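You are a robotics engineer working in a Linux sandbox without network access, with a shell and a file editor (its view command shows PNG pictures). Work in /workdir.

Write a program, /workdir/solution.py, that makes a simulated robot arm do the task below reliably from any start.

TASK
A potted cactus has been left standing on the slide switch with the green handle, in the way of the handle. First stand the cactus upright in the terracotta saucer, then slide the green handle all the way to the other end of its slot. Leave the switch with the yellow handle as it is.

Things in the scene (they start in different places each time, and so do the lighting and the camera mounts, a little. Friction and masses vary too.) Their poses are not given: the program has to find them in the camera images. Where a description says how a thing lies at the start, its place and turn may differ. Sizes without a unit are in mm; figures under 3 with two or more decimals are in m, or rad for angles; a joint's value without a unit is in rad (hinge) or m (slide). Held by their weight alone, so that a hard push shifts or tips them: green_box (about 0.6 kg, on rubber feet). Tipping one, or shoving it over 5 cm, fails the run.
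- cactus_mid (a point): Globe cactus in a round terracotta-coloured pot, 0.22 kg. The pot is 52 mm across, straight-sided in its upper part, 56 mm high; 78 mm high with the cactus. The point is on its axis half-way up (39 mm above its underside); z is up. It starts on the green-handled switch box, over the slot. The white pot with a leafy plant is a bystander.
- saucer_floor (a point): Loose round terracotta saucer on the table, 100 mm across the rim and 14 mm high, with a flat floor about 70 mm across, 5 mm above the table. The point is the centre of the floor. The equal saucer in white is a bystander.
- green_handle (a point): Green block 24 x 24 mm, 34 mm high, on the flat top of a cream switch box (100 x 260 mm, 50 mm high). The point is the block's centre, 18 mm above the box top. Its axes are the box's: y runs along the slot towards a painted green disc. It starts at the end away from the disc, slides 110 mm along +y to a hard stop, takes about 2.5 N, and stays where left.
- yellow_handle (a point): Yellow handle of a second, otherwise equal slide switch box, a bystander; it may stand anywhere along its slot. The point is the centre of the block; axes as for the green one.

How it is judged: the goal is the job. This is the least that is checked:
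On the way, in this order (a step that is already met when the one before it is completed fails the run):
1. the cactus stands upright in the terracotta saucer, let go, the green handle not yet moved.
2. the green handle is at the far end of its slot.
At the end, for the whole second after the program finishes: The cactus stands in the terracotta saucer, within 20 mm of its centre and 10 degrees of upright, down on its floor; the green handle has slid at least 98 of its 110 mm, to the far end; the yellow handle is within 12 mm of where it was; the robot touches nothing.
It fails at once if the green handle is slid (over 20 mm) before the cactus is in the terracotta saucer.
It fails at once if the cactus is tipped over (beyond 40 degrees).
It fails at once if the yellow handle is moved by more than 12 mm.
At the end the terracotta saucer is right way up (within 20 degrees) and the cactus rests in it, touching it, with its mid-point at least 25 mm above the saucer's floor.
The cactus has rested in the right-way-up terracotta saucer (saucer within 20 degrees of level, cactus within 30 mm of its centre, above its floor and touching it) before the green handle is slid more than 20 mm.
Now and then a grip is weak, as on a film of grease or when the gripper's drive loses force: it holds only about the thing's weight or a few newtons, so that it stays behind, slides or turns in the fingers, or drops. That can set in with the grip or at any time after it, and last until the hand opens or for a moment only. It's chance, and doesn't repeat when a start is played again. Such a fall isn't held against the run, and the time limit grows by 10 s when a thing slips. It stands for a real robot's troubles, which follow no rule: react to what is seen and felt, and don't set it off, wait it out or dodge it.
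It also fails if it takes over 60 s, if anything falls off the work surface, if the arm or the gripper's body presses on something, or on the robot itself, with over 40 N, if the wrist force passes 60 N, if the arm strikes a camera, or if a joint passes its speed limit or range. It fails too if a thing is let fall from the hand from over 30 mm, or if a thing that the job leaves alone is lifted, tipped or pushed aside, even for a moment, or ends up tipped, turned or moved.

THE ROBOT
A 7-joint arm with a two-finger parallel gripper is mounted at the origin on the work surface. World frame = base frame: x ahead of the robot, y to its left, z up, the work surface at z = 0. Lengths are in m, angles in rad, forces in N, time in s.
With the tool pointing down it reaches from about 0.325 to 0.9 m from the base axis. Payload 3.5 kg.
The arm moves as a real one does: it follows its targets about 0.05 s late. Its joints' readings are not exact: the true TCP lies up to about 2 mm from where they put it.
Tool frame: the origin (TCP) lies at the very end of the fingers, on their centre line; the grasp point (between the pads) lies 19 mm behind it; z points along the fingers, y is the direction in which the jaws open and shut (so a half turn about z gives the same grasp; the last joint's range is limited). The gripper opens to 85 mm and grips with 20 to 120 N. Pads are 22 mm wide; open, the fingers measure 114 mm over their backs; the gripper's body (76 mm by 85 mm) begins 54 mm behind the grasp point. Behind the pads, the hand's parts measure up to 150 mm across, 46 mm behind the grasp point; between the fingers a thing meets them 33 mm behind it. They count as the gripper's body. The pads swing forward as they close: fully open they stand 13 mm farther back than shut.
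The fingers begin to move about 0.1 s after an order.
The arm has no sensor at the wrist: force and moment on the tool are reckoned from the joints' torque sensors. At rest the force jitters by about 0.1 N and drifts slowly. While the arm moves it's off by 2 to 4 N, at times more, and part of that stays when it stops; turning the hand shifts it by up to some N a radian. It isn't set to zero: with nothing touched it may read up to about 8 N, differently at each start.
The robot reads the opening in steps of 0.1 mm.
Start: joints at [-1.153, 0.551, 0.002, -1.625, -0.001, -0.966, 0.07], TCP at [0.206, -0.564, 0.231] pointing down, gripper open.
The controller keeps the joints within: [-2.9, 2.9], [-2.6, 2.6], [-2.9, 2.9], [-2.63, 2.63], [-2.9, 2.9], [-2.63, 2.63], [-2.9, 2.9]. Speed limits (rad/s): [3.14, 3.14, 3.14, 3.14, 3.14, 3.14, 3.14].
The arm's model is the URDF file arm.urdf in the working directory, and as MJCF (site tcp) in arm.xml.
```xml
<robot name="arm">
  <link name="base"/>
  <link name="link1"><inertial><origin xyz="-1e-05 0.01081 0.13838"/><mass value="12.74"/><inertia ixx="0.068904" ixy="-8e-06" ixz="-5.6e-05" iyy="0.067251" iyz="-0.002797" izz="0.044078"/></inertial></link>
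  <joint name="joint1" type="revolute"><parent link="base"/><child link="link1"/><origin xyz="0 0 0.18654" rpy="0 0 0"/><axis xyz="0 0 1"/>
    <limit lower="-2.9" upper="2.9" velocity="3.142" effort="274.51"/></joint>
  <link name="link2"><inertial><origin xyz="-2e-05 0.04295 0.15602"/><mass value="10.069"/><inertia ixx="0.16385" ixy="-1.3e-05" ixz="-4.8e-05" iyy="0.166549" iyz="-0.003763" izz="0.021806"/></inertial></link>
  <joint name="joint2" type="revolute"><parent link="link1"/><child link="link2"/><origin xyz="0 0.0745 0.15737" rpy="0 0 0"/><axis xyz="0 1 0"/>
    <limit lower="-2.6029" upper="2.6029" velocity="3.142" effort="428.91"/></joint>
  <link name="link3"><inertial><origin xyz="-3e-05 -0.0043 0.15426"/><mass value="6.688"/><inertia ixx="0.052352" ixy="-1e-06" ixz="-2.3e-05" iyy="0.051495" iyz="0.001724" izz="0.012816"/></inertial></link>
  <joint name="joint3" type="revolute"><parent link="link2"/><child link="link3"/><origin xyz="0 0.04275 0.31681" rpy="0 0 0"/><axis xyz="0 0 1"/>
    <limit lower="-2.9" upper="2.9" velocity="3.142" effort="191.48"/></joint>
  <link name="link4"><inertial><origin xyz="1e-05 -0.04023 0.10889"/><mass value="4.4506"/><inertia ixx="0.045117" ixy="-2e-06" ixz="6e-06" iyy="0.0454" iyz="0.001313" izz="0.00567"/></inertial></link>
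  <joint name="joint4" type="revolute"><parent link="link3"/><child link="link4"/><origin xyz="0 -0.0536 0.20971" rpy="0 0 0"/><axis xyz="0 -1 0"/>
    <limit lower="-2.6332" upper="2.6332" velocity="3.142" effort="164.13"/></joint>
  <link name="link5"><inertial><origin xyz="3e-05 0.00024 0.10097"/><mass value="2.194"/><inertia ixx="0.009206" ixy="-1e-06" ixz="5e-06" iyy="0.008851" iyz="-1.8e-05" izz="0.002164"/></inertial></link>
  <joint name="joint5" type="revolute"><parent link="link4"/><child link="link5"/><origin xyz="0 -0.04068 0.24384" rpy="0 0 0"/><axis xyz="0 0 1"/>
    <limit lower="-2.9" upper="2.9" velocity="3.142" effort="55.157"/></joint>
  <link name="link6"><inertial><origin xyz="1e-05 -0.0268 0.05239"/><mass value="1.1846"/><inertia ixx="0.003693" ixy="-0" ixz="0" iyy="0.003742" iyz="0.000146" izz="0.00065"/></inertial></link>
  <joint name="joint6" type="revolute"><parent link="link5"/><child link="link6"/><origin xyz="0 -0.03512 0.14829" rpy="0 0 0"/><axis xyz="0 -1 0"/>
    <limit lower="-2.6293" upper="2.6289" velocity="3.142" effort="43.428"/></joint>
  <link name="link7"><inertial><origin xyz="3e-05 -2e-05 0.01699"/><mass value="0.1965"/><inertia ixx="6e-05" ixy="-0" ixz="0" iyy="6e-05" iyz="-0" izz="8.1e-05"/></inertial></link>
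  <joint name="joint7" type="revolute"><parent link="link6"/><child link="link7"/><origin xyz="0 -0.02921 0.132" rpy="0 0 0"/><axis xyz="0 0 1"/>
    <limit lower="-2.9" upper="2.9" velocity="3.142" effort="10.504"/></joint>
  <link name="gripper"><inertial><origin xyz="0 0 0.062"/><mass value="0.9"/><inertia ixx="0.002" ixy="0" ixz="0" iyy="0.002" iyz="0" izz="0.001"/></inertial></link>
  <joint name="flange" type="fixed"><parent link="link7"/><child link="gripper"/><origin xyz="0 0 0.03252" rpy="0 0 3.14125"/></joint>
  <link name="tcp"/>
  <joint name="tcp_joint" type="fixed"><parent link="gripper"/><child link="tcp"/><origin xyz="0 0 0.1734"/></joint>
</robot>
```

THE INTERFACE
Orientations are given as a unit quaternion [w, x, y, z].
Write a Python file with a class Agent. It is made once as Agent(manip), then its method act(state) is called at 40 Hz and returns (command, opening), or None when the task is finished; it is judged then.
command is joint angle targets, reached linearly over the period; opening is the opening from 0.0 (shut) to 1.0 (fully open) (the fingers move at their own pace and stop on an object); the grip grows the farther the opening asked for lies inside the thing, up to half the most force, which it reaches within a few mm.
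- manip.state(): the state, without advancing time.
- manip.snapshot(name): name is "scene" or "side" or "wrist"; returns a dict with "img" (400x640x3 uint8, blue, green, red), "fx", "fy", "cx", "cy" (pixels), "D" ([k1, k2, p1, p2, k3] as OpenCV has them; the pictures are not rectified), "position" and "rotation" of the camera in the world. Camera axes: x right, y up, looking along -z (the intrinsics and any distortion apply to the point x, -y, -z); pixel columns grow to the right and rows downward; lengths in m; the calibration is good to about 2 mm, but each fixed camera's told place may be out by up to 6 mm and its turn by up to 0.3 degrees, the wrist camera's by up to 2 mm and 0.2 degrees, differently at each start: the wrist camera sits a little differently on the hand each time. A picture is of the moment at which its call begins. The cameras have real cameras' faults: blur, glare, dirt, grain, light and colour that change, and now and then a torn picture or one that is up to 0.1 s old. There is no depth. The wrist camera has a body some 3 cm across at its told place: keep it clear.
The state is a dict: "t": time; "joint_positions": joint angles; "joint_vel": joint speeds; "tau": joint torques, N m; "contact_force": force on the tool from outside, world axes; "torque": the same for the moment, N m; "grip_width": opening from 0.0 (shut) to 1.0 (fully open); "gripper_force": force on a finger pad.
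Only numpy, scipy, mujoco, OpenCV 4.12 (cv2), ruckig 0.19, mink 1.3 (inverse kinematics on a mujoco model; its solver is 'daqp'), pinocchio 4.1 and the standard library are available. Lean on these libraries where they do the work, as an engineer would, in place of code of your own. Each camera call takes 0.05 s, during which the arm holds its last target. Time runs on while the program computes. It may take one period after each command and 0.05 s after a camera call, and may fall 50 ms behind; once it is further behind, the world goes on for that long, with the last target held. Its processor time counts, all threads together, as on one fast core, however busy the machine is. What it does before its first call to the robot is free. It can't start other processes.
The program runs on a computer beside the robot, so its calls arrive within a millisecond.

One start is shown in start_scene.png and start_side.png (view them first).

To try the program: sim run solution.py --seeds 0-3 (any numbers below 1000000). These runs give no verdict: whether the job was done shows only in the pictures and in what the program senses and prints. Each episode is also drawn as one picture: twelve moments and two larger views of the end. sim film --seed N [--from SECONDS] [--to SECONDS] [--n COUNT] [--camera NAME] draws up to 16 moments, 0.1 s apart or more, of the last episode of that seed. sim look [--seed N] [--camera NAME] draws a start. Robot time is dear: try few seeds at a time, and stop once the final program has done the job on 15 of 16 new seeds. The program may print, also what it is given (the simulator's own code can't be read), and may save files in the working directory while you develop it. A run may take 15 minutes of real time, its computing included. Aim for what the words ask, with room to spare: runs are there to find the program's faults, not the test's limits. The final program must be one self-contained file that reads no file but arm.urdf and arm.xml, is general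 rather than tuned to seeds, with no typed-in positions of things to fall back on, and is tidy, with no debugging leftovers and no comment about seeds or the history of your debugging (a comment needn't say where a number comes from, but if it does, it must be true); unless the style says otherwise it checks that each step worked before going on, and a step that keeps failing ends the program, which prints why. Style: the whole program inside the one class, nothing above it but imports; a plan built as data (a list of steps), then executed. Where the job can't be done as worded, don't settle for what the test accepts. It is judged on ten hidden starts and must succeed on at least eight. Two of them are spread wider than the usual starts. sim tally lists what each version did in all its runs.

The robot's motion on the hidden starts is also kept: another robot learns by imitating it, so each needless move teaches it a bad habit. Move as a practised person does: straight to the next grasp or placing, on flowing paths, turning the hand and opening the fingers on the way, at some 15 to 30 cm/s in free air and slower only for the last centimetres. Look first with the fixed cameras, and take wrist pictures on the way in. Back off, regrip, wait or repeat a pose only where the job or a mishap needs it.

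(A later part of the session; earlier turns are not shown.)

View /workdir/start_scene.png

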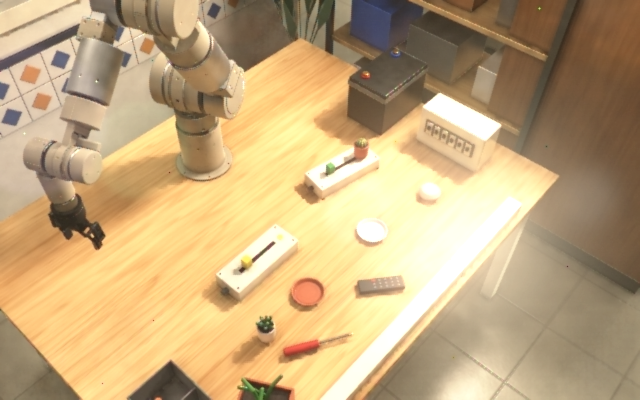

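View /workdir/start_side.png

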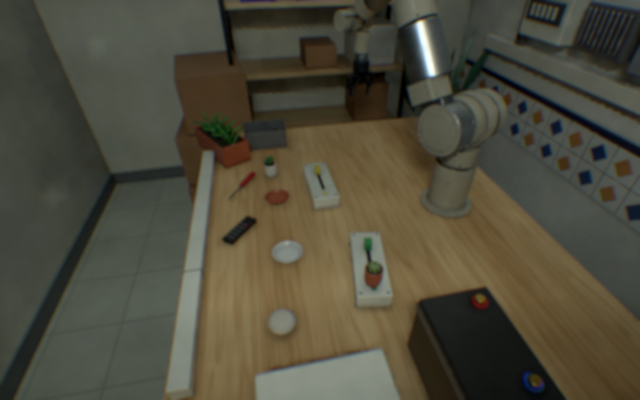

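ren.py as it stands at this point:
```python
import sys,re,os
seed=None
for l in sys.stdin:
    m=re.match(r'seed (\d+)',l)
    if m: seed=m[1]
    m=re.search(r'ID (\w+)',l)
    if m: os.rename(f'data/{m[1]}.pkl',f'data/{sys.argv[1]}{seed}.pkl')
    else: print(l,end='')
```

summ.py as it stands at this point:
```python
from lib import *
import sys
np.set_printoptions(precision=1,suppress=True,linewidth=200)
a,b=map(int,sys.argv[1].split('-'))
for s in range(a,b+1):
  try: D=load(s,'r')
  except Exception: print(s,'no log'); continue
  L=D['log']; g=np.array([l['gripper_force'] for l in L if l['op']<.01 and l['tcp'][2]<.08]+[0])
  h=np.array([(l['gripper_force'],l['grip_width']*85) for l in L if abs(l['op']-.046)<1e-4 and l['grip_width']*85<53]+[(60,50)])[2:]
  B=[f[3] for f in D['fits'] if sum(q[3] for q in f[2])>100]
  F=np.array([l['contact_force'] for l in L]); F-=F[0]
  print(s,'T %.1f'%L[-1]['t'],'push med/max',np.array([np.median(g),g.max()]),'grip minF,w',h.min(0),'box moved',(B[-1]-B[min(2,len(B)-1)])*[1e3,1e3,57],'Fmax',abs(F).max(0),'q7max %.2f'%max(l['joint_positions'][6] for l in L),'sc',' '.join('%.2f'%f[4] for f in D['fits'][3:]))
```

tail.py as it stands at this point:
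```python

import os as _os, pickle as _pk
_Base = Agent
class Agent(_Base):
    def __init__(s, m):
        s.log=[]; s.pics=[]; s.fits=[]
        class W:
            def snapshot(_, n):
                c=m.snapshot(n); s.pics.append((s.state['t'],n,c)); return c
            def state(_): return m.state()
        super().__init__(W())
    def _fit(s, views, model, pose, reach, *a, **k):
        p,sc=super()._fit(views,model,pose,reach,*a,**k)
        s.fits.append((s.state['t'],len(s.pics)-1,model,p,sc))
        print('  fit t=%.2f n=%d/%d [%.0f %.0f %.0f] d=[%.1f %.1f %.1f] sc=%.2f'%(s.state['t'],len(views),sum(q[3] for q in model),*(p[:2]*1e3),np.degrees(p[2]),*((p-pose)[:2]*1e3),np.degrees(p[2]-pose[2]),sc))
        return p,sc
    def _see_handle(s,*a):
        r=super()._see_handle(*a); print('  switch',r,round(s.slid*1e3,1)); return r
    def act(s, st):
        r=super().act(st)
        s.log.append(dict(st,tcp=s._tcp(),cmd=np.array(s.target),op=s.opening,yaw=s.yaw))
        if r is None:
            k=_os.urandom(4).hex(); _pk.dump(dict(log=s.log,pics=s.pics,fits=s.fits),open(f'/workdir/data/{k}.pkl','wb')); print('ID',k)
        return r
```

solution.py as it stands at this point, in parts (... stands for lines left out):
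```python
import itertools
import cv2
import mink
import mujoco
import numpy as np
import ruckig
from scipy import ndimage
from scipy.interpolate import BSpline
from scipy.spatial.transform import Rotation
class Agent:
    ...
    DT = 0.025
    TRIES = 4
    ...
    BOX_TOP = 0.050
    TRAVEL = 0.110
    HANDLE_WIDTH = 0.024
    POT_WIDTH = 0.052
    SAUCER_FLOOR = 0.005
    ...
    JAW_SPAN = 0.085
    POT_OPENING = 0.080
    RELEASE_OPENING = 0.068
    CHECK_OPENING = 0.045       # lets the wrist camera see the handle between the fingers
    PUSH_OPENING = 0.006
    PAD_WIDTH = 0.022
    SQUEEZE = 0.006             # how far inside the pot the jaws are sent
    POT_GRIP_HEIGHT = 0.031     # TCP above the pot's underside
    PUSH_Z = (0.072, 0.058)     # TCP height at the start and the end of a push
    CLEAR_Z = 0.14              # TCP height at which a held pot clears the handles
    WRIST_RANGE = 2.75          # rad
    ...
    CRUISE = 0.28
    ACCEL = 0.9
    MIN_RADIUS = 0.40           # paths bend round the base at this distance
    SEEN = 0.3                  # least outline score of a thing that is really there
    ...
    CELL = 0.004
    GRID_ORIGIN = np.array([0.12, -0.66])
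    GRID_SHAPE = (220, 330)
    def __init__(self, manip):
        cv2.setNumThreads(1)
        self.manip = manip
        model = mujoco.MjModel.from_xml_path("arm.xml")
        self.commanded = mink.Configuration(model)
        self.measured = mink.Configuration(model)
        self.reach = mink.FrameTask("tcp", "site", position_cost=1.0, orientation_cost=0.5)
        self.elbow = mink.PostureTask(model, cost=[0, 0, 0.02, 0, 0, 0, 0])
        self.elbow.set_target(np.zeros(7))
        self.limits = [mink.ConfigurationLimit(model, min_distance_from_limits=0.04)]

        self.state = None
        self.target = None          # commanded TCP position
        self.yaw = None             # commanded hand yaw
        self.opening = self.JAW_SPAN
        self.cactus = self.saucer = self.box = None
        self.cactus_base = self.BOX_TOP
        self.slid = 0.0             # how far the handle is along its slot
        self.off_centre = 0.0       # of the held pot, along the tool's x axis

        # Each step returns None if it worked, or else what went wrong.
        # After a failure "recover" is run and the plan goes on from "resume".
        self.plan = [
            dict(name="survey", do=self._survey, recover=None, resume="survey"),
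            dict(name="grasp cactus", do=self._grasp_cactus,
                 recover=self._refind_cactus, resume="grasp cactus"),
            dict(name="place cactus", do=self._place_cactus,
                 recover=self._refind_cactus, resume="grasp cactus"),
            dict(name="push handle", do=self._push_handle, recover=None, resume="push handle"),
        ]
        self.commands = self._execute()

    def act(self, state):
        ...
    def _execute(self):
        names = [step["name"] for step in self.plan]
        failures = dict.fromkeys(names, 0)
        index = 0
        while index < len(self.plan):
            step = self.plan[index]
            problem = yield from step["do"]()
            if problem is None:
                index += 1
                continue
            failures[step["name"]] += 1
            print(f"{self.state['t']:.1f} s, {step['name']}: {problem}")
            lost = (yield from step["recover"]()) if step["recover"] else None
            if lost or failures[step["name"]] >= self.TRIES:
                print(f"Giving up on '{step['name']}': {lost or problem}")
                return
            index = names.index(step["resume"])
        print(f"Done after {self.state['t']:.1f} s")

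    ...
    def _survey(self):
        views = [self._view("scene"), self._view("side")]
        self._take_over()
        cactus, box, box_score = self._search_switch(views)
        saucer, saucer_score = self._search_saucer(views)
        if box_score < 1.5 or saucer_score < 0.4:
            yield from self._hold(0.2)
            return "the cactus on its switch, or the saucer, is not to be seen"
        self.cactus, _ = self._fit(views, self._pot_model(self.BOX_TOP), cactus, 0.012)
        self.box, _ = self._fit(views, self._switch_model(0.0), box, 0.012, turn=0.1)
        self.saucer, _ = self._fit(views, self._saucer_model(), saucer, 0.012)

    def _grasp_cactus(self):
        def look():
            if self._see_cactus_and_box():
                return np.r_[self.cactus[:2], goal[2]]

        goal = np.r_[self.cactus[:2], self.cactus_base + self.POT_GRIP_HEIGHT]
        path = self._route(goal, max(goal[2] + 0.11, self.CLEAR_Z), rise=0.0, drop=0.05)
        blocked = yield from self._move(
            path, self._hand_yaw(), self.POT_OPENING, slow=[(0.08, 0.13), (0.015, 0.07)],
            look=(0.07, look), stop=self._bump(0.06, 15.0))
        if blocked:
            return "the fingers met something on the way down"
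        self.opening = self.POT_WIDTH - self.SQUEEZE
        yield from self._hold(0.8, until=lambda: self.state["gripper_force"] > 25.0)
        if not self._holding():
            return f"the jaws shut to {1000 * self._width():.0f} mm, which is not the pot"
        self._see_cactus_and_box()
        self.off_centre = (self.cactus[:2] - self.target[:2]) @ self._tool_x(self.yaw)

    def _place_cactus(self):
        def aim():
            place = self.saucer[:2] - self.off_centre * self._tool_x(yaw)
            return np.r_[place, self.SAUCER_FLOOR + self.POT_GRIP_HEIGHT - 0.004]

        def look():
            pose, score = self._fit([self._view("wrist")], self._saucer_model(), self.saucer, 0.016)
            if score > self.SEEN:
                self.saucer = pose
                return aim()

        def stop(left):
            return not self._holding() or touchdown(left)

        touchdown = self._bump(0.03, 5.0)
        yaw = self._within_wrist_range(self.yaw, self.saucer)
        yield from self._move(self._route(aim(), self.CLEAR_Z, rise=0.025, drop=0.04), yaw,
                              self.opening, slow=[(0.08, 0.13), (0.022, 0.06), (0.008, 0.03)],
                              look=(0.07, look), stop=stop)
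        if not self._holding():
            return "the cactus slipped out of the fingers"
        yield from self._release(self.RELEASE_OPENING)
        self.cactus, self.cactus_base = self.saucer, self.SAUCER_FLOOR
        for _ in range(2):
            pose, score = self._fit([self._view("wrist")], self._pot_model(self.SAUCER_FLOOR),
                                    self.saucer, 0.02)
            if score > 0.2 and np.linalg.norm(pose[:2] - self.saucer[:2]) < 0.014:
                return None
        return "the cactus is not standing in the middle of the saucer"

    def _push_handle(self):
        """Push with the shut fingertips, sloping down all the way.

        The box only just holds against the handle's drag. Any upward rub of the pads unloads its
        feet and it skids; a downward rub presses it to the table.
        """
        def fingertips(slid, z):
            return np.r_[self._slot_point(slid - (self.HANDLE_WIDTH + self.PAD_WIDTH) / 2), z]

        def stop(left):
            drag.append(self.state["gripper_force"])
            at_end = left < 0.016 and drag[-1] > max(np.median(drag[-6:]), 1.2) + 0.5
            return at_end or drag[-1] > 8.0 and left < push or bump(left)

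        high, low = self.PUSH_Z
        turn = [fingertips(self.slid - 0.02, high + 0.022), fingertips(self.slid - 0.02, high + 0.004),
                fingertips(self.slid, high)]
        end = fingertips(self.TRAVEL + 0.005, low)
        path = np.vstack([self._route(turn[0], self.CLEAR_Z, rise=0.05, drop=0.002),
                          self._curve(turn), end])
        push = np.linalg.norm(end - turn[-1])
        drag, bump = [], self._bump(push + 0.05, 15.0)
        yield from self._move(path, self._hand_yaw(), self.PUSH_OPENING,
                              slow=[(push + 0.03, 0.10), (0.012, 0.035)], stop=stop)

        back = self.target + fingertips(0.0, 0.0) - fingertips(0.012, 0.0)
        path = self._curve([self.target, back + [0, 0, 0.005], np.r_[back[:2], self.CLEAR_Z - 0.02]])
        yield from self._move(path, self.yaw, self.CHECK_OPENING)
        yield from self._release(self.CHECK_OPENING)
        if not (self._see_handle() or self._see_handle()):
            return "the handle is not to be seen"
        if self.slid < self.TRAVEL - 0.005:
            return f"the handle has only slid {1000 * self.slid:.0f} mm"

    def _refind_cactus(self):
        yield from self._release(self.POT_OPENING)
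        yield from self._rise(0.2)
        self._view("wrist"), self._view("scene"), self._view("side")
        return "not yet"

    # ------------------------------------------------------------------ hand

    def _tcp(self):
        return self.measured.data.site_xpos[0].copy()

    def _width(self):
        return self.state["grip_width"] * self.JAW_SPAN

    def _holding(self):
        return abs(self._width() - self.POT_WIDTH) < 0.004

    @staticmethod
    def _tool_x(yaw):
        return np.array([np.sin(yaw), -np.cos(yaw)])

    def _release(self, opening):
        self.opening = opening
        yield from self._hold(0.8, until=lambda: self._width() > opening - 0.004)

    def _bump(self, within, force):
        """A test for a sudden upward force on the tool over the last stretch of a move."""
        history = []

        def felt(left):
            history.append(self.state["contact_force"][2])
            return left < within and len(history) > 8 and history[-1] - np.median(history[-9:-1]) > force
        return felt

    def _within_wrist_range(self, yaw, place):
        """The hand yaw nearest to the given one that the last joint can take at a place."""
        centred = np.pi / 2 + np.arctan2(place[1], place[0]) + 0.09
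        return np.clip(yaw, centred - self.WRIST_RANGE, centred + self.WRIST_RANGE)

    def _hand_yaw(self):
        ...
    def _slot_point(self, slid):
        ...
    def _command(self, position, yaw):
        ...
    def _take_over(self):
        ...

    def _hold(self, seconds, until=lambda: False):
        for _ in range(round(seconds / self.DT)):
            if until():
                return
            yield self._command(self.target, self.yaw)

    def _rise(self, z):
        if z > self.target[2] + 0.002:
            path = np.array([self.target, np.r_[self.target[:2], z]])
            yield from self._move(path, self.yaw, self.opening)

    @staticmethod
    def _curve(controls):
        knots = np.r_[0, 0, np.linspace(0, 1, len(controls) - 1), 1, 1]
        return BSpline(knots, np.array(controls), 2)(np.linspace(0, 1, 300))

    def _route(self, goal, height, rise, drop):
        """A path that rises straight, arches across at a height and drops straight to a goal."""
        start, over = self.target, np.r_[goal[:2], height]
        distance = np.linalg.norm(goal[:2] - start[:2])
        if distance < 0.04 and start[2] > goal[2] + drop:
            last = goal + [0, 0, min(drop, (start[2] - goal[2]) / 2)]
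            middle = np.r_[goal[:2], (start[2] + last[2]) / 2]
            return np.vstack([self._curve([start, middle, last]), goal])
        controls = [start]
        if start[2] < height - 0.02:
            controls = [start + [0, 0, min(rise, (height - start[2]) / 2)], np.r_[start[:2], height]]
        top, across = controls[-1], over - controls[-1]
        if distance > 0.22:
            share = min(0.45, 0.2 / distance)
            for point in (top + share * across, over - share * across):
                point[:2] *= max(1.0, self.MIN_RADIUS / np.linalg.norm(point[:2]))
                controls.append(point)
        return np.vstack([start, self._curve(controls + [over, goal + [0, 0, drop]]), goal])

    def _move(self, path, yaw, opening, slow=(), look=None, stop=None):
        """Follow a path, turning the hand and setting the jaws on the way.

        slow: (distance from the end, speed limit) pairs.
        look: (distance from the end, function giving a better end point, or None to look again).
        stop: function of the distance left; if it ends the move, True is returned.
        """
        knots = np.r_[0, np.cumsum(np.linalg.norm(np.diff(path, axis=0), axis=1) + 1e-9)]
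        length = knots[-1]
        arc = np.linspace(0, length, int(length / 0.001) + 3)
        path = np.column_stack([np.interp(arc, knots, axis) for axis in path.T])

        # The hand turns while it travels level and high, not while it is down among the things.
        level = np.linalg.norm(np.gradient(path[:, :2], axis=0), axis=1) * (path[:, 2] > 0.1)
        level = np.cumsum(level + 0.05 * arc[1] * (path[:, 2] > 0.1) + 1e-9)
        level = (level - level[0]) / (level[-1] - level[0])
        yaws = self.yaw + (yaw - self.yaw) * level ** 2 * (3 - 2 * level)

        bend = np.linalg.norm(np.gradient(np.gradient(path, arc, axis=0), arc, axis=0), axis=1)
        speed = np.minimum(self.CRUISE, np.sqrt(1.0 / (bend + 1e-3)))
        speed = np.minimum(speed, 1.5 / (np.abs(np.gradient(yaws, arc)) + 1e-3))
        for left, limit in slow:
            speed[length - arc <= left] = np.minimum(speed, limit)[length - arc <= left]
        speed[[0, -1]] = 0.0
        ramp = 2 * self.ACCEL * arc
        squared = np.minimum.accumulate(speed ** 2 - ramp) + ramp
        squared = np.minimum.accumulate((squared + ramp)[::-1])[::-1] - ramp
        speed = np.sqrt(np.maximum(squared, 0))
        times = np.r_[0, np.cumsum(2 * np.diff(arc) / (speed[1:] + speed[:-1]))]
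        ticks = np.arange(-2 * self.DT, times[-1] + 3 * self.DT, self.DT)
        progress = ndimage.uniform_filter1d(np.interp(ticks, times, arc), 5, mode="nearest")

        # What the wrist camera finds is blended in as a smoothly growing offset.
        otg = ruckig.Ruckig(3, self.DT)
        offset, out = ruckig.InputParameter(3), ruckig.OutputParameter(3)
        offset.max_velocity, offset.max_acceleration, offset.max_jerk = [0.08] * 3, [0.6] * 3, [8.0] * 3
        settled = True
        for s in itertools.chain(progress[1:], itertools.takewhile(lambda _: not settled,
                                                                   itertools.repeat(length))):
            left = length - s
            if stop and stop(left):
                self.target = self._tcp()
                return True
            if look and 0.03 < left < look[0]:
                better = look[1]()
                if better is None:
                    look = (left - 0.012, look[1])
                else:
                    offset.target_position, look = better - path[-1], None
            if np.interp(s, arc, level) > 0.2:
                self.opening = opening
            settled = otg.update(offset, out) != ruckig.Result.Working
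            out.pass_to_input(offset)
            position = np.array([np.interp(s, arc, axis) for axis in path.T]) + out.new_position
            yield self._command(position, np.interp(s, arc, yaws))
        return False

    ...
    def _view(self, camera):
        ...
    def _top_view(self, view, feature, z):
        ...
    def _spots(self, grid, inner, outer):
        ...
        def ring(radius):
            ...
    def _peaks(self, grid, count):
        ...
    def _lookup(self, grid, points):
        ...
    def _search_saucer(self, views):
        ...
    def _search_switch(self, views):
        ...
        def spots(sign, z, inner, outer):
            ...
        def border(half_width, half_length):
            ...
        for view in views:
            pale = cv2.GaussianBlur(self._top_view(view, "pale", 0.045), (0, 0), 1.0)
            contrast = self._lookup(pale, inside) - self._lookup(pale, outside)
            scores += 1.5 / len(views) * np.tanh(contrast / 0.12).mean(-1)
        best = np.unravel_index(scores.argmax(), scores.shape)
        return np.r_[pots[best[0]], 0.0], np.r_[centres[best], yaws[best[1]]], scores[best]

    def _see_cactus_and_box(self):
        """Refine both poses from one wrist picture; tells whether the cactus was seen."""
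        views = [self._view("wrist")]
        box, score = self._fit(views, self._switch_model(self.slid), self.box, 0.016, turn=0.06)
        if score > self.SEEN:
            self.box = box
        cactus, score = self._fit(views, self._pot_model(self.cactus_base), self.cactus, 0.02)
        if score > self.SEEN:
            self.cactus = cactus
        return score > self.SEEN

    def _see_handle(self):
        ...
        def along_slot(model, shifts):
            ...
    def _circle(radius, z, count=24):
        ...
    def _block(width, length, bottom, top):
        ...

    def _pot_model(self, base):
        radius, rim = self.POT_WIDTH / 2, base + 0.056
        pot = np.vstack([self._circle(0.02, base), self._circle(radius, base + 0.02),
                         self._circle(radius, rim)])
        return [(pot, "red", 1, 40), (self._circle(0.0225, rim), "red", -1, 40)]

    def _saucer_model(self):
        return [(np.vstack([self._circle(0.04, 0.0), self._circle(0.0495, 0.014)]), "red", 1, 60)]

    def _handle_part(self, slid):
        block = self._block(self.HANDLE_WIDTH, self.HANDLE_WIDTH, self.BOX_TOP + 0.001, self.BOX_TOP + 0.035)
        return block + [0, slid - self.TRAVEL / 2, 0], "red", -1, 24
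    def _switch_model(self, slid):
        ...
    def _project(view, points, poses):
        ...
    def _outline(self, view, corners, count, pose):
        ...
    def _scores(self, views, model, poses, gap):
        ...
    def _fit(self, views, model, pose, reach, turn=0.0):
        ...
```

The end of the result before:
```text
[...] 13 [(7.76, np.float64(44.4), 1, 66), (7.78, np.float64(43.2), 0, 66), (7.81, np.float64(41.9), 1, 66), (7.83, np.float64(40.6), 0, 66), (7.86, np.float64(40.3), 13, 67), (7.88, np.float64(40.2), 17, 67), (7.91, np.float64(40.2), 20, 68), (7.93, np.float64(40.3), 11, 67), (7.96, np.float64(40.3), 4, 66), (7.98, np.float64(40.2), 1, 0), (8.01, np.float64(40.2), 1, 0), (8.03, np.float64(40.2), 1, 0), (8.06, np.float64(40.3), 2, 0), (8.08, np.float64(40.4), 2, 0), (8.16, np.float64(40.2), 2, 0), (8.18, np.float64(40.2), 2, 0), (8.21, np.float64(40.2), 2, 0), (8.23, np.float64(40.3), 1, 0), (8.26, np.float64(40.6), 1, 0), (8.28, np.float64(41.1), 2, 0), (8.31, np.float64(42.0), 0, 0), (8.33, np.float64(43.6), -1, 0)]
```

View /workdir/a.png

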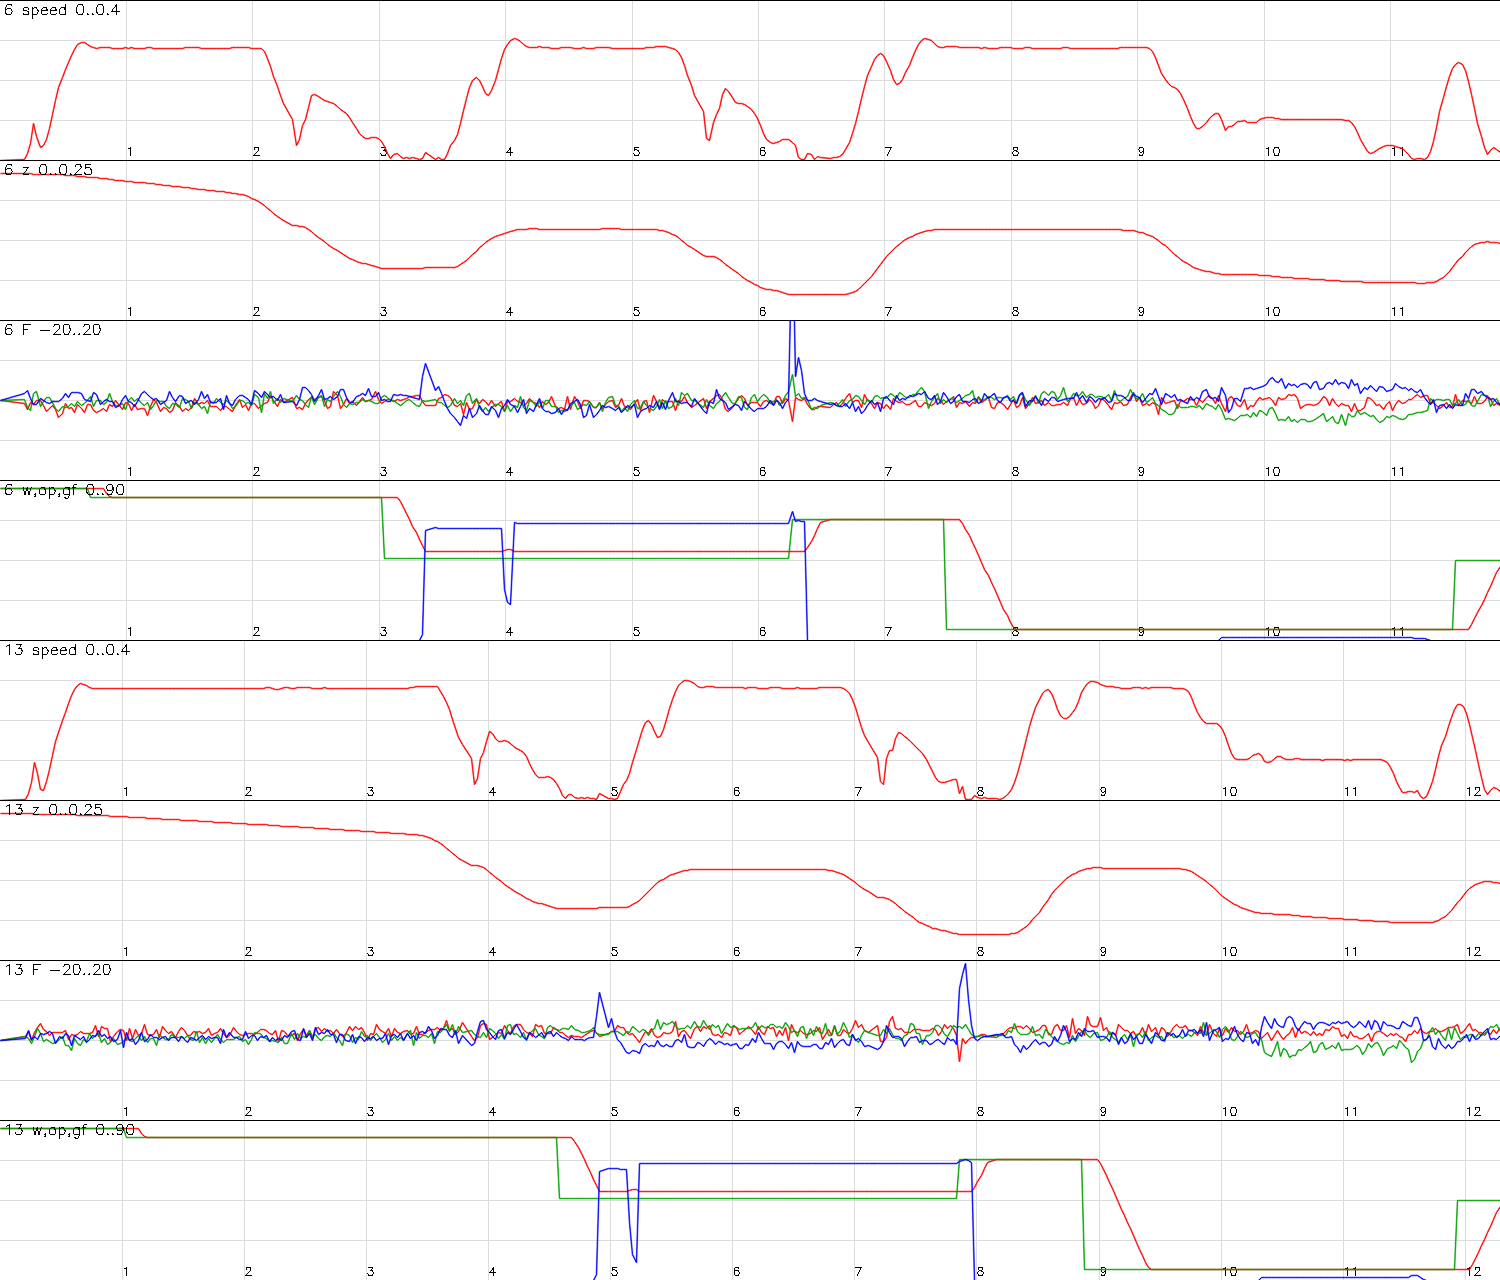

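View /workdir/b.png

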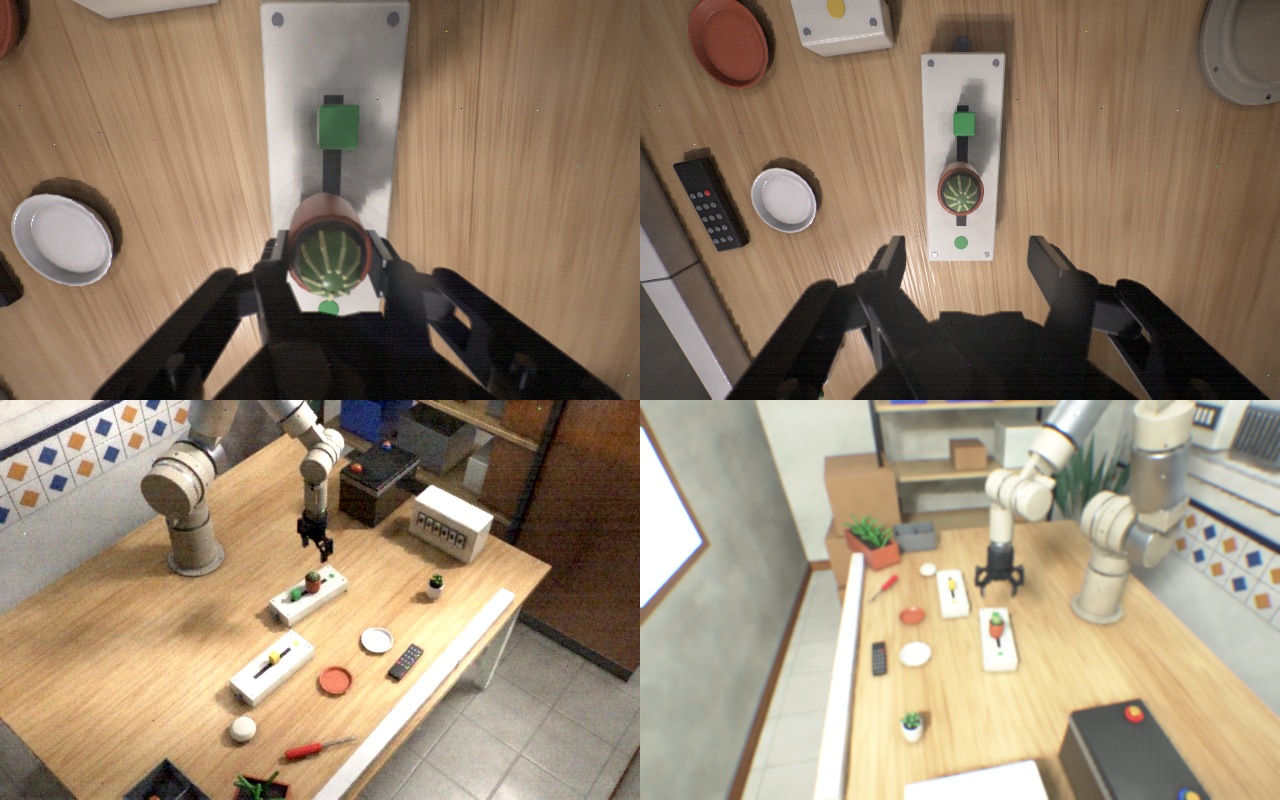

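```bash
cd /workdir; python - <<'E'
s=open('solution.py').read()
def sub(a,b,new):
    global s
    i=s.index(a); j=s.index(b,i); s=s[:i]+new+s[j:]
def rep(a,b):
    global s
    assert a in s,a
    s=s.replace(a,b)
sub("    PUSH_Z =","    CLEAR_Z","""    FIRM_GRIP = 30.0            # N
    PUSH_SLOPE = ((0.0, 0.02, 0.098, 0.115),        # handle travel ...
                  (0.075, 0.0705, 0.0615, 0.0565))  # ... and the TCP's height there
    LOOK_Z = 0.2
""")
sub("        self.cactus_base = self.BOX_TOP","        self.commands =",'''        self.cactus_base = self.BOX_TOP     # height of the pot's underside
        self.grasp_yaw = None
        self.off_centre = 0.0               # of the held pot, along the tool's x axis
        self.slid = 0.0                     # how far the handle is along its slot

        # "do" returns None if the step worked, or else what went wrong. After a failure
        # "recover" is run and the plan goes on from "resume". "skip" tells if there is no need.
        self.plan = [
            dict(name="survey", do=self._survey),
            dict(name="grasp cactus", do=self._grasp_cactus, skip=self._cactus_in_saucer,
                 recover=self._find_cactus_again),
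            dict(name="place cactus", do=self._place_cactus, skip=self._cactus_in_saucer,
                 recover=self._find_cactus_again, resume="grasp cactus"),
            dict(name="push handle", do=self._push_handle),
        ]
''')
sub("            step = self.plan[index]","        print(f\"Done",'''            step, name = self.plan[index], names[index]
            needless = "skip" in step and step["skip"]()
            problem = None if needless else (yield from step["do"]())
            if problem is None:
                index += 1
                continue
            failures[name] += 1
            print(f"{self.state['t']:.1f} s, {name}: {problem}")
            dead_end = (yield from step["recover"]()) if "recover" in step else None
            if dead_end or failures[name] >= self.TRIES:
                print(f"Giving up on '{name}': {dead_end or problem}")
                return
            index = names.index(step.get("resume", name))
''')
rep("saucer, 0.012)\n","saucer, 0.012)\n        self.grasp_yaw = self._yaw_across_slot()\n")
rep("_hand_yaw","_yaw_across_slot")
sub("    def _grasp_cactus","    # ------------------------------------------------------------------ hand",'''    def _grasp_cactus(self):
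        def look():
            if self._see_cactus_and_box():
                return np.r_[self.cactus[:2], goal[2]]

        goal = np.r_[self.cactus[:2], self.cactus_base + self.POT_GRIP_HEIGHT]
        path = self._route(goal, goal[2] + 0.11, rise=0.05, drop=0.05)
        blocked = yield from self._move(
            path, self.grasp_yaw, self.POT_OPENING, slow=[(0.08, 0.13), (0.015, 0.07)],
            look=look, touch=self._bump(0.06, 15.0))
        if blocked:
            return "the fingers met something on the way down"
        self.opening = self.POT_WIDTH - self.SQUEEZE
        yield from self._hold(0.6, until=self._grip_is_firm)
        if not self._holding():
            return f"the jaws shut to {1000 * self._width():.0f} mm, which is not the pot"
        if not self._grip_is_firm():
            return "the grip is weak"
        self._see_cactus_and_box()
        self.off_centre = (self.cactus[:2] - self.target[:2]) @ self._tool_x(self.yaw)

    def _place_cactus(self):
        def aim():
            place = self.saucer[:2] - self.off_centre * self._tool_x(yaw)
            return np.r_[place, self.SAUCER_FLOOR + self.POT_GRIP_HEIGHT - 0.004]

        def look():
            pose, score = self._fit([self._view("wrist")], self._saucer_model(), self.saucer, 0.016)
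            if score > self.SEEN:
                self.saucer = pose
                return aim()

        def slipping():
            """Lost, or staying loose while it can still be put back where it stood."""
            firm.append(self._grip_is_firm())
            over_start = np.linalg.norm(self.target[:2] - start[:2]) < 0.006
            return not self._holding() or over_start and not any(firm[-4:])

        start, firm = self.target, [True]
        yaw = self._within_wrist_range(self.yaw, self.saucer)
        landing = [(0.08, 0.13), (0.024, 0.055), (0.008, 0.03)]
        yield from self._move(self._route(aim(), self.CLEAR_Z, rise=0.025, drop=0.04), yaw,
                              self.opening, slow=landing, look=look,
                              touch=self._bump(0.035, 7.0), abandon=slipping)
        if not self._holding():
            return "the cactus slipped out of the fingers"
        if np.linalg.norm(self.target - aim()) > 0.04:
            yield from self._move(np.array([self.target, start]), self.yaw, self.opening,
                                  slow=landing, touch=self._bump(0.06, 7.0),
                                  abandon=lambda: not self._holding())
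            return "the grip went loose, so the cactus was put back"

        yield from self._release(self.RELEASE_OPENING)
        for _ in range(2):
            pose, score = self._fit([self._view("wrist")], self._pot_model(self.SAUCER_FLOOR),
                                    self.saucer, 0.02)
            if score > self.SEEN:
                self.cactus, self.cactus_base = pose, self.SAUCER_FLOOR
                break
        if not self._cactus_in_saucer():
            return "the cactus is not standing in the middle of the saucer"

    def _push_handle(self):
        """Push with the shut fingertips, sloping down all the way.

        The box only just holds against the handle's drag. An upward rub of the pads unloads its
        feet and it skids; a downward rub presses it to the table.
        """
        def fingertips(slid, above=0.0):
            place = self._slot_point(slid - (self.HANDLE_WIDTH + self.PAD_WIDTH) / 2)
            return np.r_[place, np.interp(slid, *self.PUSH_SLOPE) + above]

        def at_stop():
            return drag[-1] > max(np.median(drag[-6:]), 1.2) + 0.5

        def touch(left):
            drag.append(self.state["gripper_force"])
            return bump(left) or left < push and drag[-1] > 8.0 or left < 0.016 and at_stop()

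        run_up = self._curve([fingertips(self.slid - 0.02, 0.022), fingertips(self.slid - 0.02, 0.005),
                              fingertips(self.slid)])
        stroke = [fingertips(slid) for slid in self.PUSH_SLOPE[0] if slid > self.slid]
        push = np.linalg.norm(stroke[-1] - run_up[-1])
        path = np.vstack([self._route(run_up[0], self.CLEAR_Z, rise=0.05, drop=0.002), run_up, stroke])
        drag, bump = [], self._bump(push + 0.05, 15.0)
        touched = yield from self._move(path, self._yaw_across_slot(), self.PUSH_OPENING,
                                        slow=[(push + 0.03, 0.09), (0.013, 0.035)], touch=touch)
        if touched and np.linalg.norm(self.target - fingertips(self.TRAVEL)) < 0.006:
            self.slid = self.TRAVEL

        self.opening = self.CHECK_OPENING
        back = self.target[:2] + 0.012 * self._tool_x(self.box[2])
        path = self._curve([self.target, np.r_[back, self.target[2] + 0.005], np.r_[back, 0.12]])
        yield from self._move(path, self.yaw, self.opening)
        seen = self._see_handle() or self._see_handle()
        if self.slid < self.TRAVEL - 0.005:
            return (f"the handle has only slid {1000 * self.slid:.0f} mm" if seen
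                    else "the end of the slot was neither felt nor seen")

    def _find_cactus_again(self):
        """Let go and look: from where the hand is, from higher up, then with the fixed cameras."""
        yield from self._release(self.POT_OPENING)
        if self._search_cactus():
            return None
        yield from self._go_above(self.target[:2])
        if self._search_cactus():
            return None
        for place in self._pot_candidates([self._view("scene"), self._view("side")]):
            yield from self._go_above(place)
            if self._search_cactus():
                return None
        return "no upright cactus is to be seen"

    def _cactus_in_saucer(self):
        return (self.cactus_base == self.SAUCER_FLOOR
                and np.linalg.norm(self.cactus[:2] - self.saucer[:2]) < 0.014)

''')
rep("    @staticmethod\n    def _tool_x",'''    def _grip_is_firm(self):
        return self.state["gripper_force"] > self.FIRM_GRIP

    @staticmethod
    def _tool_x''')
sub("    def _rise(","    @staticmethod\n    def _curve",'''    def _go_above(self, place):
        path = self._route(np.r_[place, self.LOOK_Z], self.LOOK_Z, rise=0.05, drop=0.0)
        yield from self._move(path, self._within_wrist_range(self.yaw, place), self.opening)

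''')
rep("        if distance < 0.04 and start","        if distance < 0.005:\n            return np.array([start, goal])\n        if distance < 0.04 and start")
rep("look=None, stop=None):","look=None, touch=None, abandon=None):")
sub("        look: (distance","        knots = np.r_[0, np.cumsum(np.linalg.norm(np.diff(path",'''        look: called near the end; gives a better end point, or None to be called again.
        touch: test on the distance left that stops the hand where it is.
        abandon: test that brakes the hand along the path.
        Returns whether the move was cut short.
        """
''')
sub("        settled = True","            if np.interp(s, arc, level)",'''        settled, look_from, velocity = True, 0.07, np.zeros(3)
        until_settled = itertools.takewhile(lambda _: not settled, itertools.repeat(length))
        for s in itertools.chain(progress[1:], until_settled):
            left = length - s
            if touch and touch(left):
                self.target = self._tcp()
                return True
            if abandon and abandon():
                for share in (0.7, 0.4, 0.1):
                    yield self._command(self.target + share * velocity * self.DT, self.yaw)
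                return True
            if look and 0.03 < left < look_from:
                better, look_from = look(), left - 0.012
                if better is not None:
                    offset.target_position, look = better - path[-1], None
''')
rep("            yield self._command(position, np.interp(s, arc, yaws))","            velocity = (position - self.target) / self.DT\n            yield self._command(position, np.interp(s, arc, yaws))")
rep("    def _see_cactus_and_box",'''    def _pot_candidates(self, views):
        """The likeliest places for the cactus: a red spot with a green one on top of it."""
        found = []
        for base in (0.0, self.BOX_TOP):
            grid = np.mean([self._spots(sign * self._top_view(view, "red", base + z), 0.008, outer)
                            for view in views
                            for sign, z, outer in ((1, 0.008, 0.04), (-1, 0.065, 0.028))], 0)
            found += zip(*self._peaks(grid, 1))
        return [place for place, score in sorted(found, key=lambda f: -f[1]) if score > 0.2]

    def _search_cactus(self):
        """Find the upright cactus anywhere in a wrist picture, and a hand yaw to take it with."""
        view = self._view("wrist")
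        found = []
        for base in (0.0, self.BOX_TOP):
            rims = self._spots(-self._top_view(view, "red", base + 0.056), 0.014, 0.025)
            for place in self._peaks(rims, 2)[0]:
                in_saucer = base == 0.0 and np.linalg.norm(place - self.saucer[:2]) < 0.03
                height = self.SAUCER_FLOOR if in_saucer else base
                pose, _ = self._fit([view], self._pot_model(height), np.r_[place, 0.0], 0.012)
                found.append((self._scores([view], self._pot_model(height)[:1], pose[None], 1.5)[0],
                              height, pose))
        score, base, pose = max(found, key=lambda f: f[0])
        print("  search", [(round(float(f[0]), 2), f[1], f[2][:2].round(3)) for f in found])
        if score < self.SEEN + 0.1:
            return False
        self.cactus, self.cactus_base = pose, base
        self.grasp_yaw = self._within_wrist_range(self._yaw_across_slot(), pose)
        if base < self.BOX_TOP:     # down beside the boxes: keep the fingers off anything pale
            turns = np.radians(np.arange(-90, 91, 15))
            yaws = self._within_wrist_range(self.yaw + turns, pose)
            spots = np.array([(x, side * y) for x in (-0.015, 0.015) for y in (0.045, 0.065) for side in (-1, 1)])
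            fingers = pose[:2] + (spots[:, :1, None] * self._tool_x(yaws).T
                                  + spots[:, 1:, None] * self._tool_x(yaws + np.pi / 2).T)
            pale = self._lookup(self._top_view(view, "pale", self.BOX_TOP), fingers).mean(0)
            self.grasp_yaw = yaws[np.argmin(pale + 0.02 * np.abs(turns))]
        return True

    def _see_cactus_and_box''')
sub("        radius, rim =","    def _saucer_model",'''        """The soil inside the rim, and the pot's outside unless the equally red saucer is behind it."""
        radius, rim = self.POT_WIDTH / 2, base + 0.056
        soil = (self._circle(0.0225, rim), "red", -1, 40)
        pot = np.vstack([self._circle(0.02, base), self._circle(radius, base + 0.02),
                         self._circle(radius, rim)])
        return [soil] if base == self.SAUCER_FLOOR else [soil, (pot, "red", 1, 40)]

''')
open('solution.py','w').write(s)

t=open('tail.py').read()
t=t.replace("        s.log.append(","""        if DROP and r is not None and s.opening<.047 and s.opening>.04 and st['gripper_force']>40 and not hasattr(s,'td'):
            if not hasattr(s,'p0'): s.p0=s._tcp(); s.fr=DROP[0]+(DROP[1]-DROP[0])*_os.urandom(1)[0]/255
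            if np.linalg.norm(s.target[:2]-s.p0[:2])>s.fr*np.linalg.norm(s.saucer[:2]-s.p0[:2]): s.td=st['t']; print('INJECT',round(s.fr,2),s.td)
        if r is not None and hasattr(s,'td') and st['t']<s.td+.11: r=(r[0],.055/.085)
        s.log.append(""")
open('tail.py','w').write(t)
E
cat > go.sh <<'E'
(cat solution.py; echo "DROP=${2:-None}"; cat tail.py) > dev.py; sim run dev.py --seeds $1 | python ren.py r
E
bash go.sh 16-21 "(0.0,0.9)" | grep -v "fit t=\|drawn\|printed"; python summ.py 16-21
```

```text
seed 16: ran (17.03 s, 0.08 s of it while the program computed)
  peaks (forces smoothed over 0.04 s; joint_speed as a share of its limit): {'wrist_N': 9.02, 'joint_speed': 0.51}
    INJECT 0.67 6.4583
    6.8 s, place cactus: the cactus slipped out of the fingers
      search [(0.71, 0.0, array([ 0.601, -0.065])), (0.19, 0.0, array([ 0.749, -0.012])), (0.15, 0.05, array([ 0.605, -0.083])), (0.14, 0.05, array([ 0.722, -0.041]))]
      switch True 109.0
    Done after 15.7 s
seed 17: ran (12.97 s)
  peaks (forces smoothed over 0.04 s; joint_speed as a share of its limit): {'wrist_N': 8.15, 'joint_speed': 0.46}
    INJECT 0.82 4.775
    5.2 s, place cactus: the cactus slipped out of the fingers
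      search [(0.0, 0.0, array([ 0.122, -0.054])), (0.3, 0.0, array([ 0.375, -0.127])), (0.33, 0.05, array([ 0.438, -0.187])), (0.0, 0.05, array([ 0.122, -0.086]))]
      search [(0.0, 0.0, array([ 0.754, -0.658])), (0.34, 0.0, array([ 0.391, -0.142])), (0.0, 0.05, array([ 0.694, -0.658])), (0.37, 0.05, array([ 0.794, -0.501]))]
      search [(0.36, 0.0, array([ 0.404, -0.153])), (0.0, 0.0, array([ 0.122, -0.07 ])), (0.3, 0.05, array([ 0.822, -0.487])), (0.0, 0.05, array([ 0.122, -0.082]))]
      search [(0.2, 0.0, array([0.254, 0.63 ])), (0.0, 0.0, array([ 0.334, -0.534])), (0.19, 0.05, array([0.297, 0.602])), (0.0, 0.05, array([ 0.298, -0.43 ]))]
    Giving up on 'place cactus': no upright cactus is to be seen
seed 18: ran (14.08 s, 0.08 s of it while the program computed)
  peaks (forces smoothed over 0.04 s; joint_speed as a share of its limit): {'wrist_N': 9.44, 'joint_speed': 0.42}
    INJECT 0.27 5.0583
    5.4 s, place cactus: the cactus slipped out of the fingers
      search [(0.23, 0.0, array([0.386, 0.078])), (0.22, 0.0, array([0.777, 0.019])), (0.23, 0.05, array([0.415, 0.069])), (0.19, 0.05, array([0.724, 0.023]))]
      search [(0.33, 0.0, array([0.385, 0.078])), (0.0, 0.0, array([0.798, 0.626])), (0.23, 0.05, array([0.405, 0.073])), (0.19, 0.05, array([0.739, 0.013]))]
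      search [(0.33, 0.0, array([ 0.66 , -0.357])), (0.28, 0.0, array([0.472, 0.205])), (0.38, 0.05, array([ 0.694, -0.359])), (0.32, 0.05, array([ 0.845, -0.47 ]))]
      search [(0.1, 0.0, array([0.24 , 0.635])), (0.0, 0.0, array([ 0.966, -0.43 ])), (0.0, 0.05, array([ 0.966, -0.266])), (0.06, 0.05, array([0.237, 0.626]))]
    Giving up on 'place cactus': no upright cactus is to be seen
seed 19: ran (27.97 s, 0.07 s of it while the program computed)
  peaks (forces smoothed over 0.04 s; joint_speed as a share of its limit): {'wrist_N': 8.73, 'joint_speed': 0.35}
    INJECT 0.27 5.7
    6.1 s, place cactus: the cactus slipped out of the fingers
      search [(0.26, 0.0, array([0.376, 0.237])), (0.16, 0.0, array([0.628, 0.225])), (0.29, 0.05, array([0.421, 0.208])), (0.23, 0.05, array([0.738, 0.121]))]
      search [(0.35, 0.0, array([0.388, 0.221])), (0.19, 0.0, array([0.628, 0.221])), (0.24, 0.05, array([0.413, 0.21 ])), (0.25, 0.05, array([0.663, 0.302]))]
      search [(0.0, 0.0, array([ 0.966, -0.434])), (0.0, 0.0, array([ 0.966, -0.658])), (0.0, 0.05, array([ 0.966, -0.27 ])), (0.0, 0.05, array([ 0.966, -0.658]))]
      search [(0.32, 0.0, array([ 0.706, -0.371])), (0.31, 0.0, array([ 0.601, -0.189])), (0.55, 0.05, array([ 0.728, -0.378])), (0.26, 0.05, array([ 0.846, -0.472]))]
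    15.6 s, grasp cactus: the jaws shut to 46 mm, which is not the pot
      search [(0.32, 0.0, array([ 0.718, -0.375])), (0.0, 0.0, array([ 0.79 , -0.658])), (0.3, 0.05, array([ 0.718, -0.396])), (0.25, 0.05, array([ 0.801, -0.495]))]
      search [(0.44, 0.0, array([ 0.719, -0.379])), (0.26, 0.0, array([ 0.86 , -0.476])), (0.59, 0.05, array([ 0.717, -0.39 ])), (0.12, 0.05, array([ 0.839, -0.463]))]
    18.9 s, grasp cactus: the jaws shut to 46 mm, which is not the pot
      search [(0.27, 0.0, array([ 0.712, -0.361])), (0.0, 0.0, array([ 0.972, -0.481])), (0.29, 0.05, array([ 0.716, -0.398])), (0.21, 0.05, array([ 0.882, -0.483]))]
      search [(0.39, 0.0, array([ 0.719, -0.378])), (0.0, 0.0, array([ 0.838, -0.658])), (0.58, 0.05, array([ 0.715, -0.393])), (0.0, 0.05, array([ 0.81 , -0.658]))]
    22.1 s, grasp cactus: the jaws shut to 46 mm, which is not the pot
      search [(0.27, 0.0, array([ 0.712, -0.36 ])), (0.22, 0.0, array([ 0.845, -0.517])), (0.3, 0.05, array([ 0.716, -0.399])), (0.0, 0.05, array([ 0.968, -0.479]))]
      search [(0.44, 0.0, array([ 0.719, -0.377])), (0.21, 0.0, array([ 0.797, -0.561])), (0.58, 0.05, array([ 0.715, -0.393])), (0.17, 0.05, array([ 0.785, -0.524]))]
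    25.4 s, grasp cactus: the jaws shut to 46 mm, which is not the pot
      search [(0.31, 0.0, array([ 0.712, -0.36 ])), (0.0, 0.0, array([0.454, 0.626])), (0.29, 0.05, array([ 0.715, -0.399])), (0.0, 0.05, array([0.486, 0.626]))]
      search [(0.42, 0.0, array([ 0.719, -0.377])), (0.0, 0.0, array([ 0.862, -0.631])), (0.58, 0.05, array([ 0.715, -0.393])), (0.0, 0.05, array([ 0.882, -0.658]))]
    Giving up on 'grasp cactus': the jaws shut to 46 mm, which is not the pot
seed 20: ran (14.61 s, 0.06 s of it while the program computed)
  peaks (forces smoothed over 0.04 s; joint_speed as a share of its limit): {'wrist_N': 7.25, 'joint_speed': 0.33}
    INJECT 0.38 5.8833
    6.3 s, place cactus: the cactus slipped out of the fingers
      search [(0.22, 0.0, array([0.393, 0.207])), (0.3, 0.0, array([0.806, 0.017])), (0.36, 0.05, array([0.452, 0.161])), (0.29, 0.05, array([0.781, 0.278]))]
      search [(0.37, 0.0, array([0.398, 0.211])), (0.37, 0.0, array([0.812, 0.017])), (0.24, 0.05, array([0.445, 0.173])), (0.23, 0.05, array([0.273, 0.317]))]
      search [(0.26, 0.0, array([ 0.861, -0.493])), (0.37, 0.0, array([ 0.697, -0.062])), (0.0, 0.05, array([0.594, 0.626])), (0.15, 0.05, array([ 0.846, -0.471]))]
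      search [(0.21, 0.0, array([0.245, 0.645])), (0.0, 0.0, array([ 0.346, -0.53 ])), (0.23, 0.05, array([0.271, 0.65 ])), (0.0, 0.05, array([ 0.478, -0.658]))]
    Giving up on 'place cactus': no upright cactus is to be seen
seed 21: stopped at 8.63 s: joint 6 passed its speed limit (8.63 s, 0.07 s of it while the program computed)
  peaks (forces smoothed over 0.04 s; joint_speed as a share of its limit): {'wrist_N': 29.47, 'joint_speed': 1.24}
    INJECT 0.61 4.5667
    4.9 s, place cactus: the cactus slipped out of the fingers
      search [(0.29, 0.0, array([0.794, 0.016])), (0.26, 0.0, array([0.747, 0.061])), (0.0, 0.05, array([0.946, 0.626])), (0.18, 0.05, array([ 0.582, -0.013]))]
      search [(0.15, 0.0, array([0.726, 0.051])), (0.36, 0.0, array([0.797, 0.02 ])), (0.28, 0.05, array([0.772, 0.013])), (0.0, 0.05, array([0.302, 0.626]))]
      search [(0.36, 0.0, array([ 0.489, -0.148])), (0.42, 0.0, array([ 0.857, -0.494])), (0.18, 0.05, array([ 0.538, -0.166])), (0.36, 0.05, array([ 0.841, -0.474]))]
6 run
16 T 15.7 push med/max [1.6 1.6] grip minF,w [ 0. 46.] box moved [-0.9  3.9 -0.1] Fmax [ 6.   7.8 13.7] q7max 2.13 sc 0.53 0.65 0.47 0.45 0.58 0.08 0.14 0.08 0.38 0.61 0.14 0.45 0.47 0.57 0.54
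17 T 11.6 push med/max [0. 0.] grip minF,w [ 0. 46.] box moved [0. 0. 0.] Fmax [ 4.7  3.9 23.9] q7max 2.74 sc 0.62 0.68 0.43 0.49 0.00 0.11 0.12 0.00 0.00 0.13 0.00 0.16 0.17 0.00 0.15 0.00 0.08 0.00 0.07 0.00
18 T 12.7 push med/max [0. 0.] grip minF,w [ 0. 46.] box moved [0. 0. 0.] Fmax [ 3.9  5.3 17.9] q7max 2.74 sc 0.42 0.61 0.29 0.30 0.08 0.10 0.09 0.08 0.13 0.00 0.09 0.09 0.11 0.14 0.15 0.21 0.10 0.00 0.00 0.06
19 T 26.6 push med/max [0. 0.] grip minF,w [ 0. 46.] box moved [-18.4 -18.4  -4.4] Fmax [ 7.1  5.1 17.2] q7max 2.74 sc 0.53 0.65 0.41 0.47 0.10 0.10 0.11 0.12 0.14 0.10 0.09 0.11 0.00 0.00 0.00 0.00 0.10 0.17 0.23 0.18 0.00 0.20 0.00 0.19 0.00 0.19 0.13 0.00 0.16 0.11 0.13 0.13 0.24 0.18 0.00 0.20 0.00 0.18 0.00 0.19 0.15 0.07 0.14 0.12 0.13 0.00 0.22 0.00 0.00 0.19 0.00 0.19 0.00 0.18 0.00 0.17 0.13 0.11 0.15 0.01 0.14 0.11 0.22 0.12 0.00 0.19 0.00 0.18 0.00 0.18 0.00 0.16 0.16 0.00 0.14 0.00 0.13 0.02 0.21 0.00
20 T 13.3 push med/max [0. 0.] grip minF,w [ 0. 46.] box moved [0. 0. 0.] Fmax [ 4.6  5.  10.8] q7max 2.74 sc 0.56 0.66 0.45 0.46 0.14 0.16 0.17 0.19 0.17 0.20 0.18 0.18 0.17 0.17 0.00 0.13 0.13 0.00 0.14 0.00
21 no log
```

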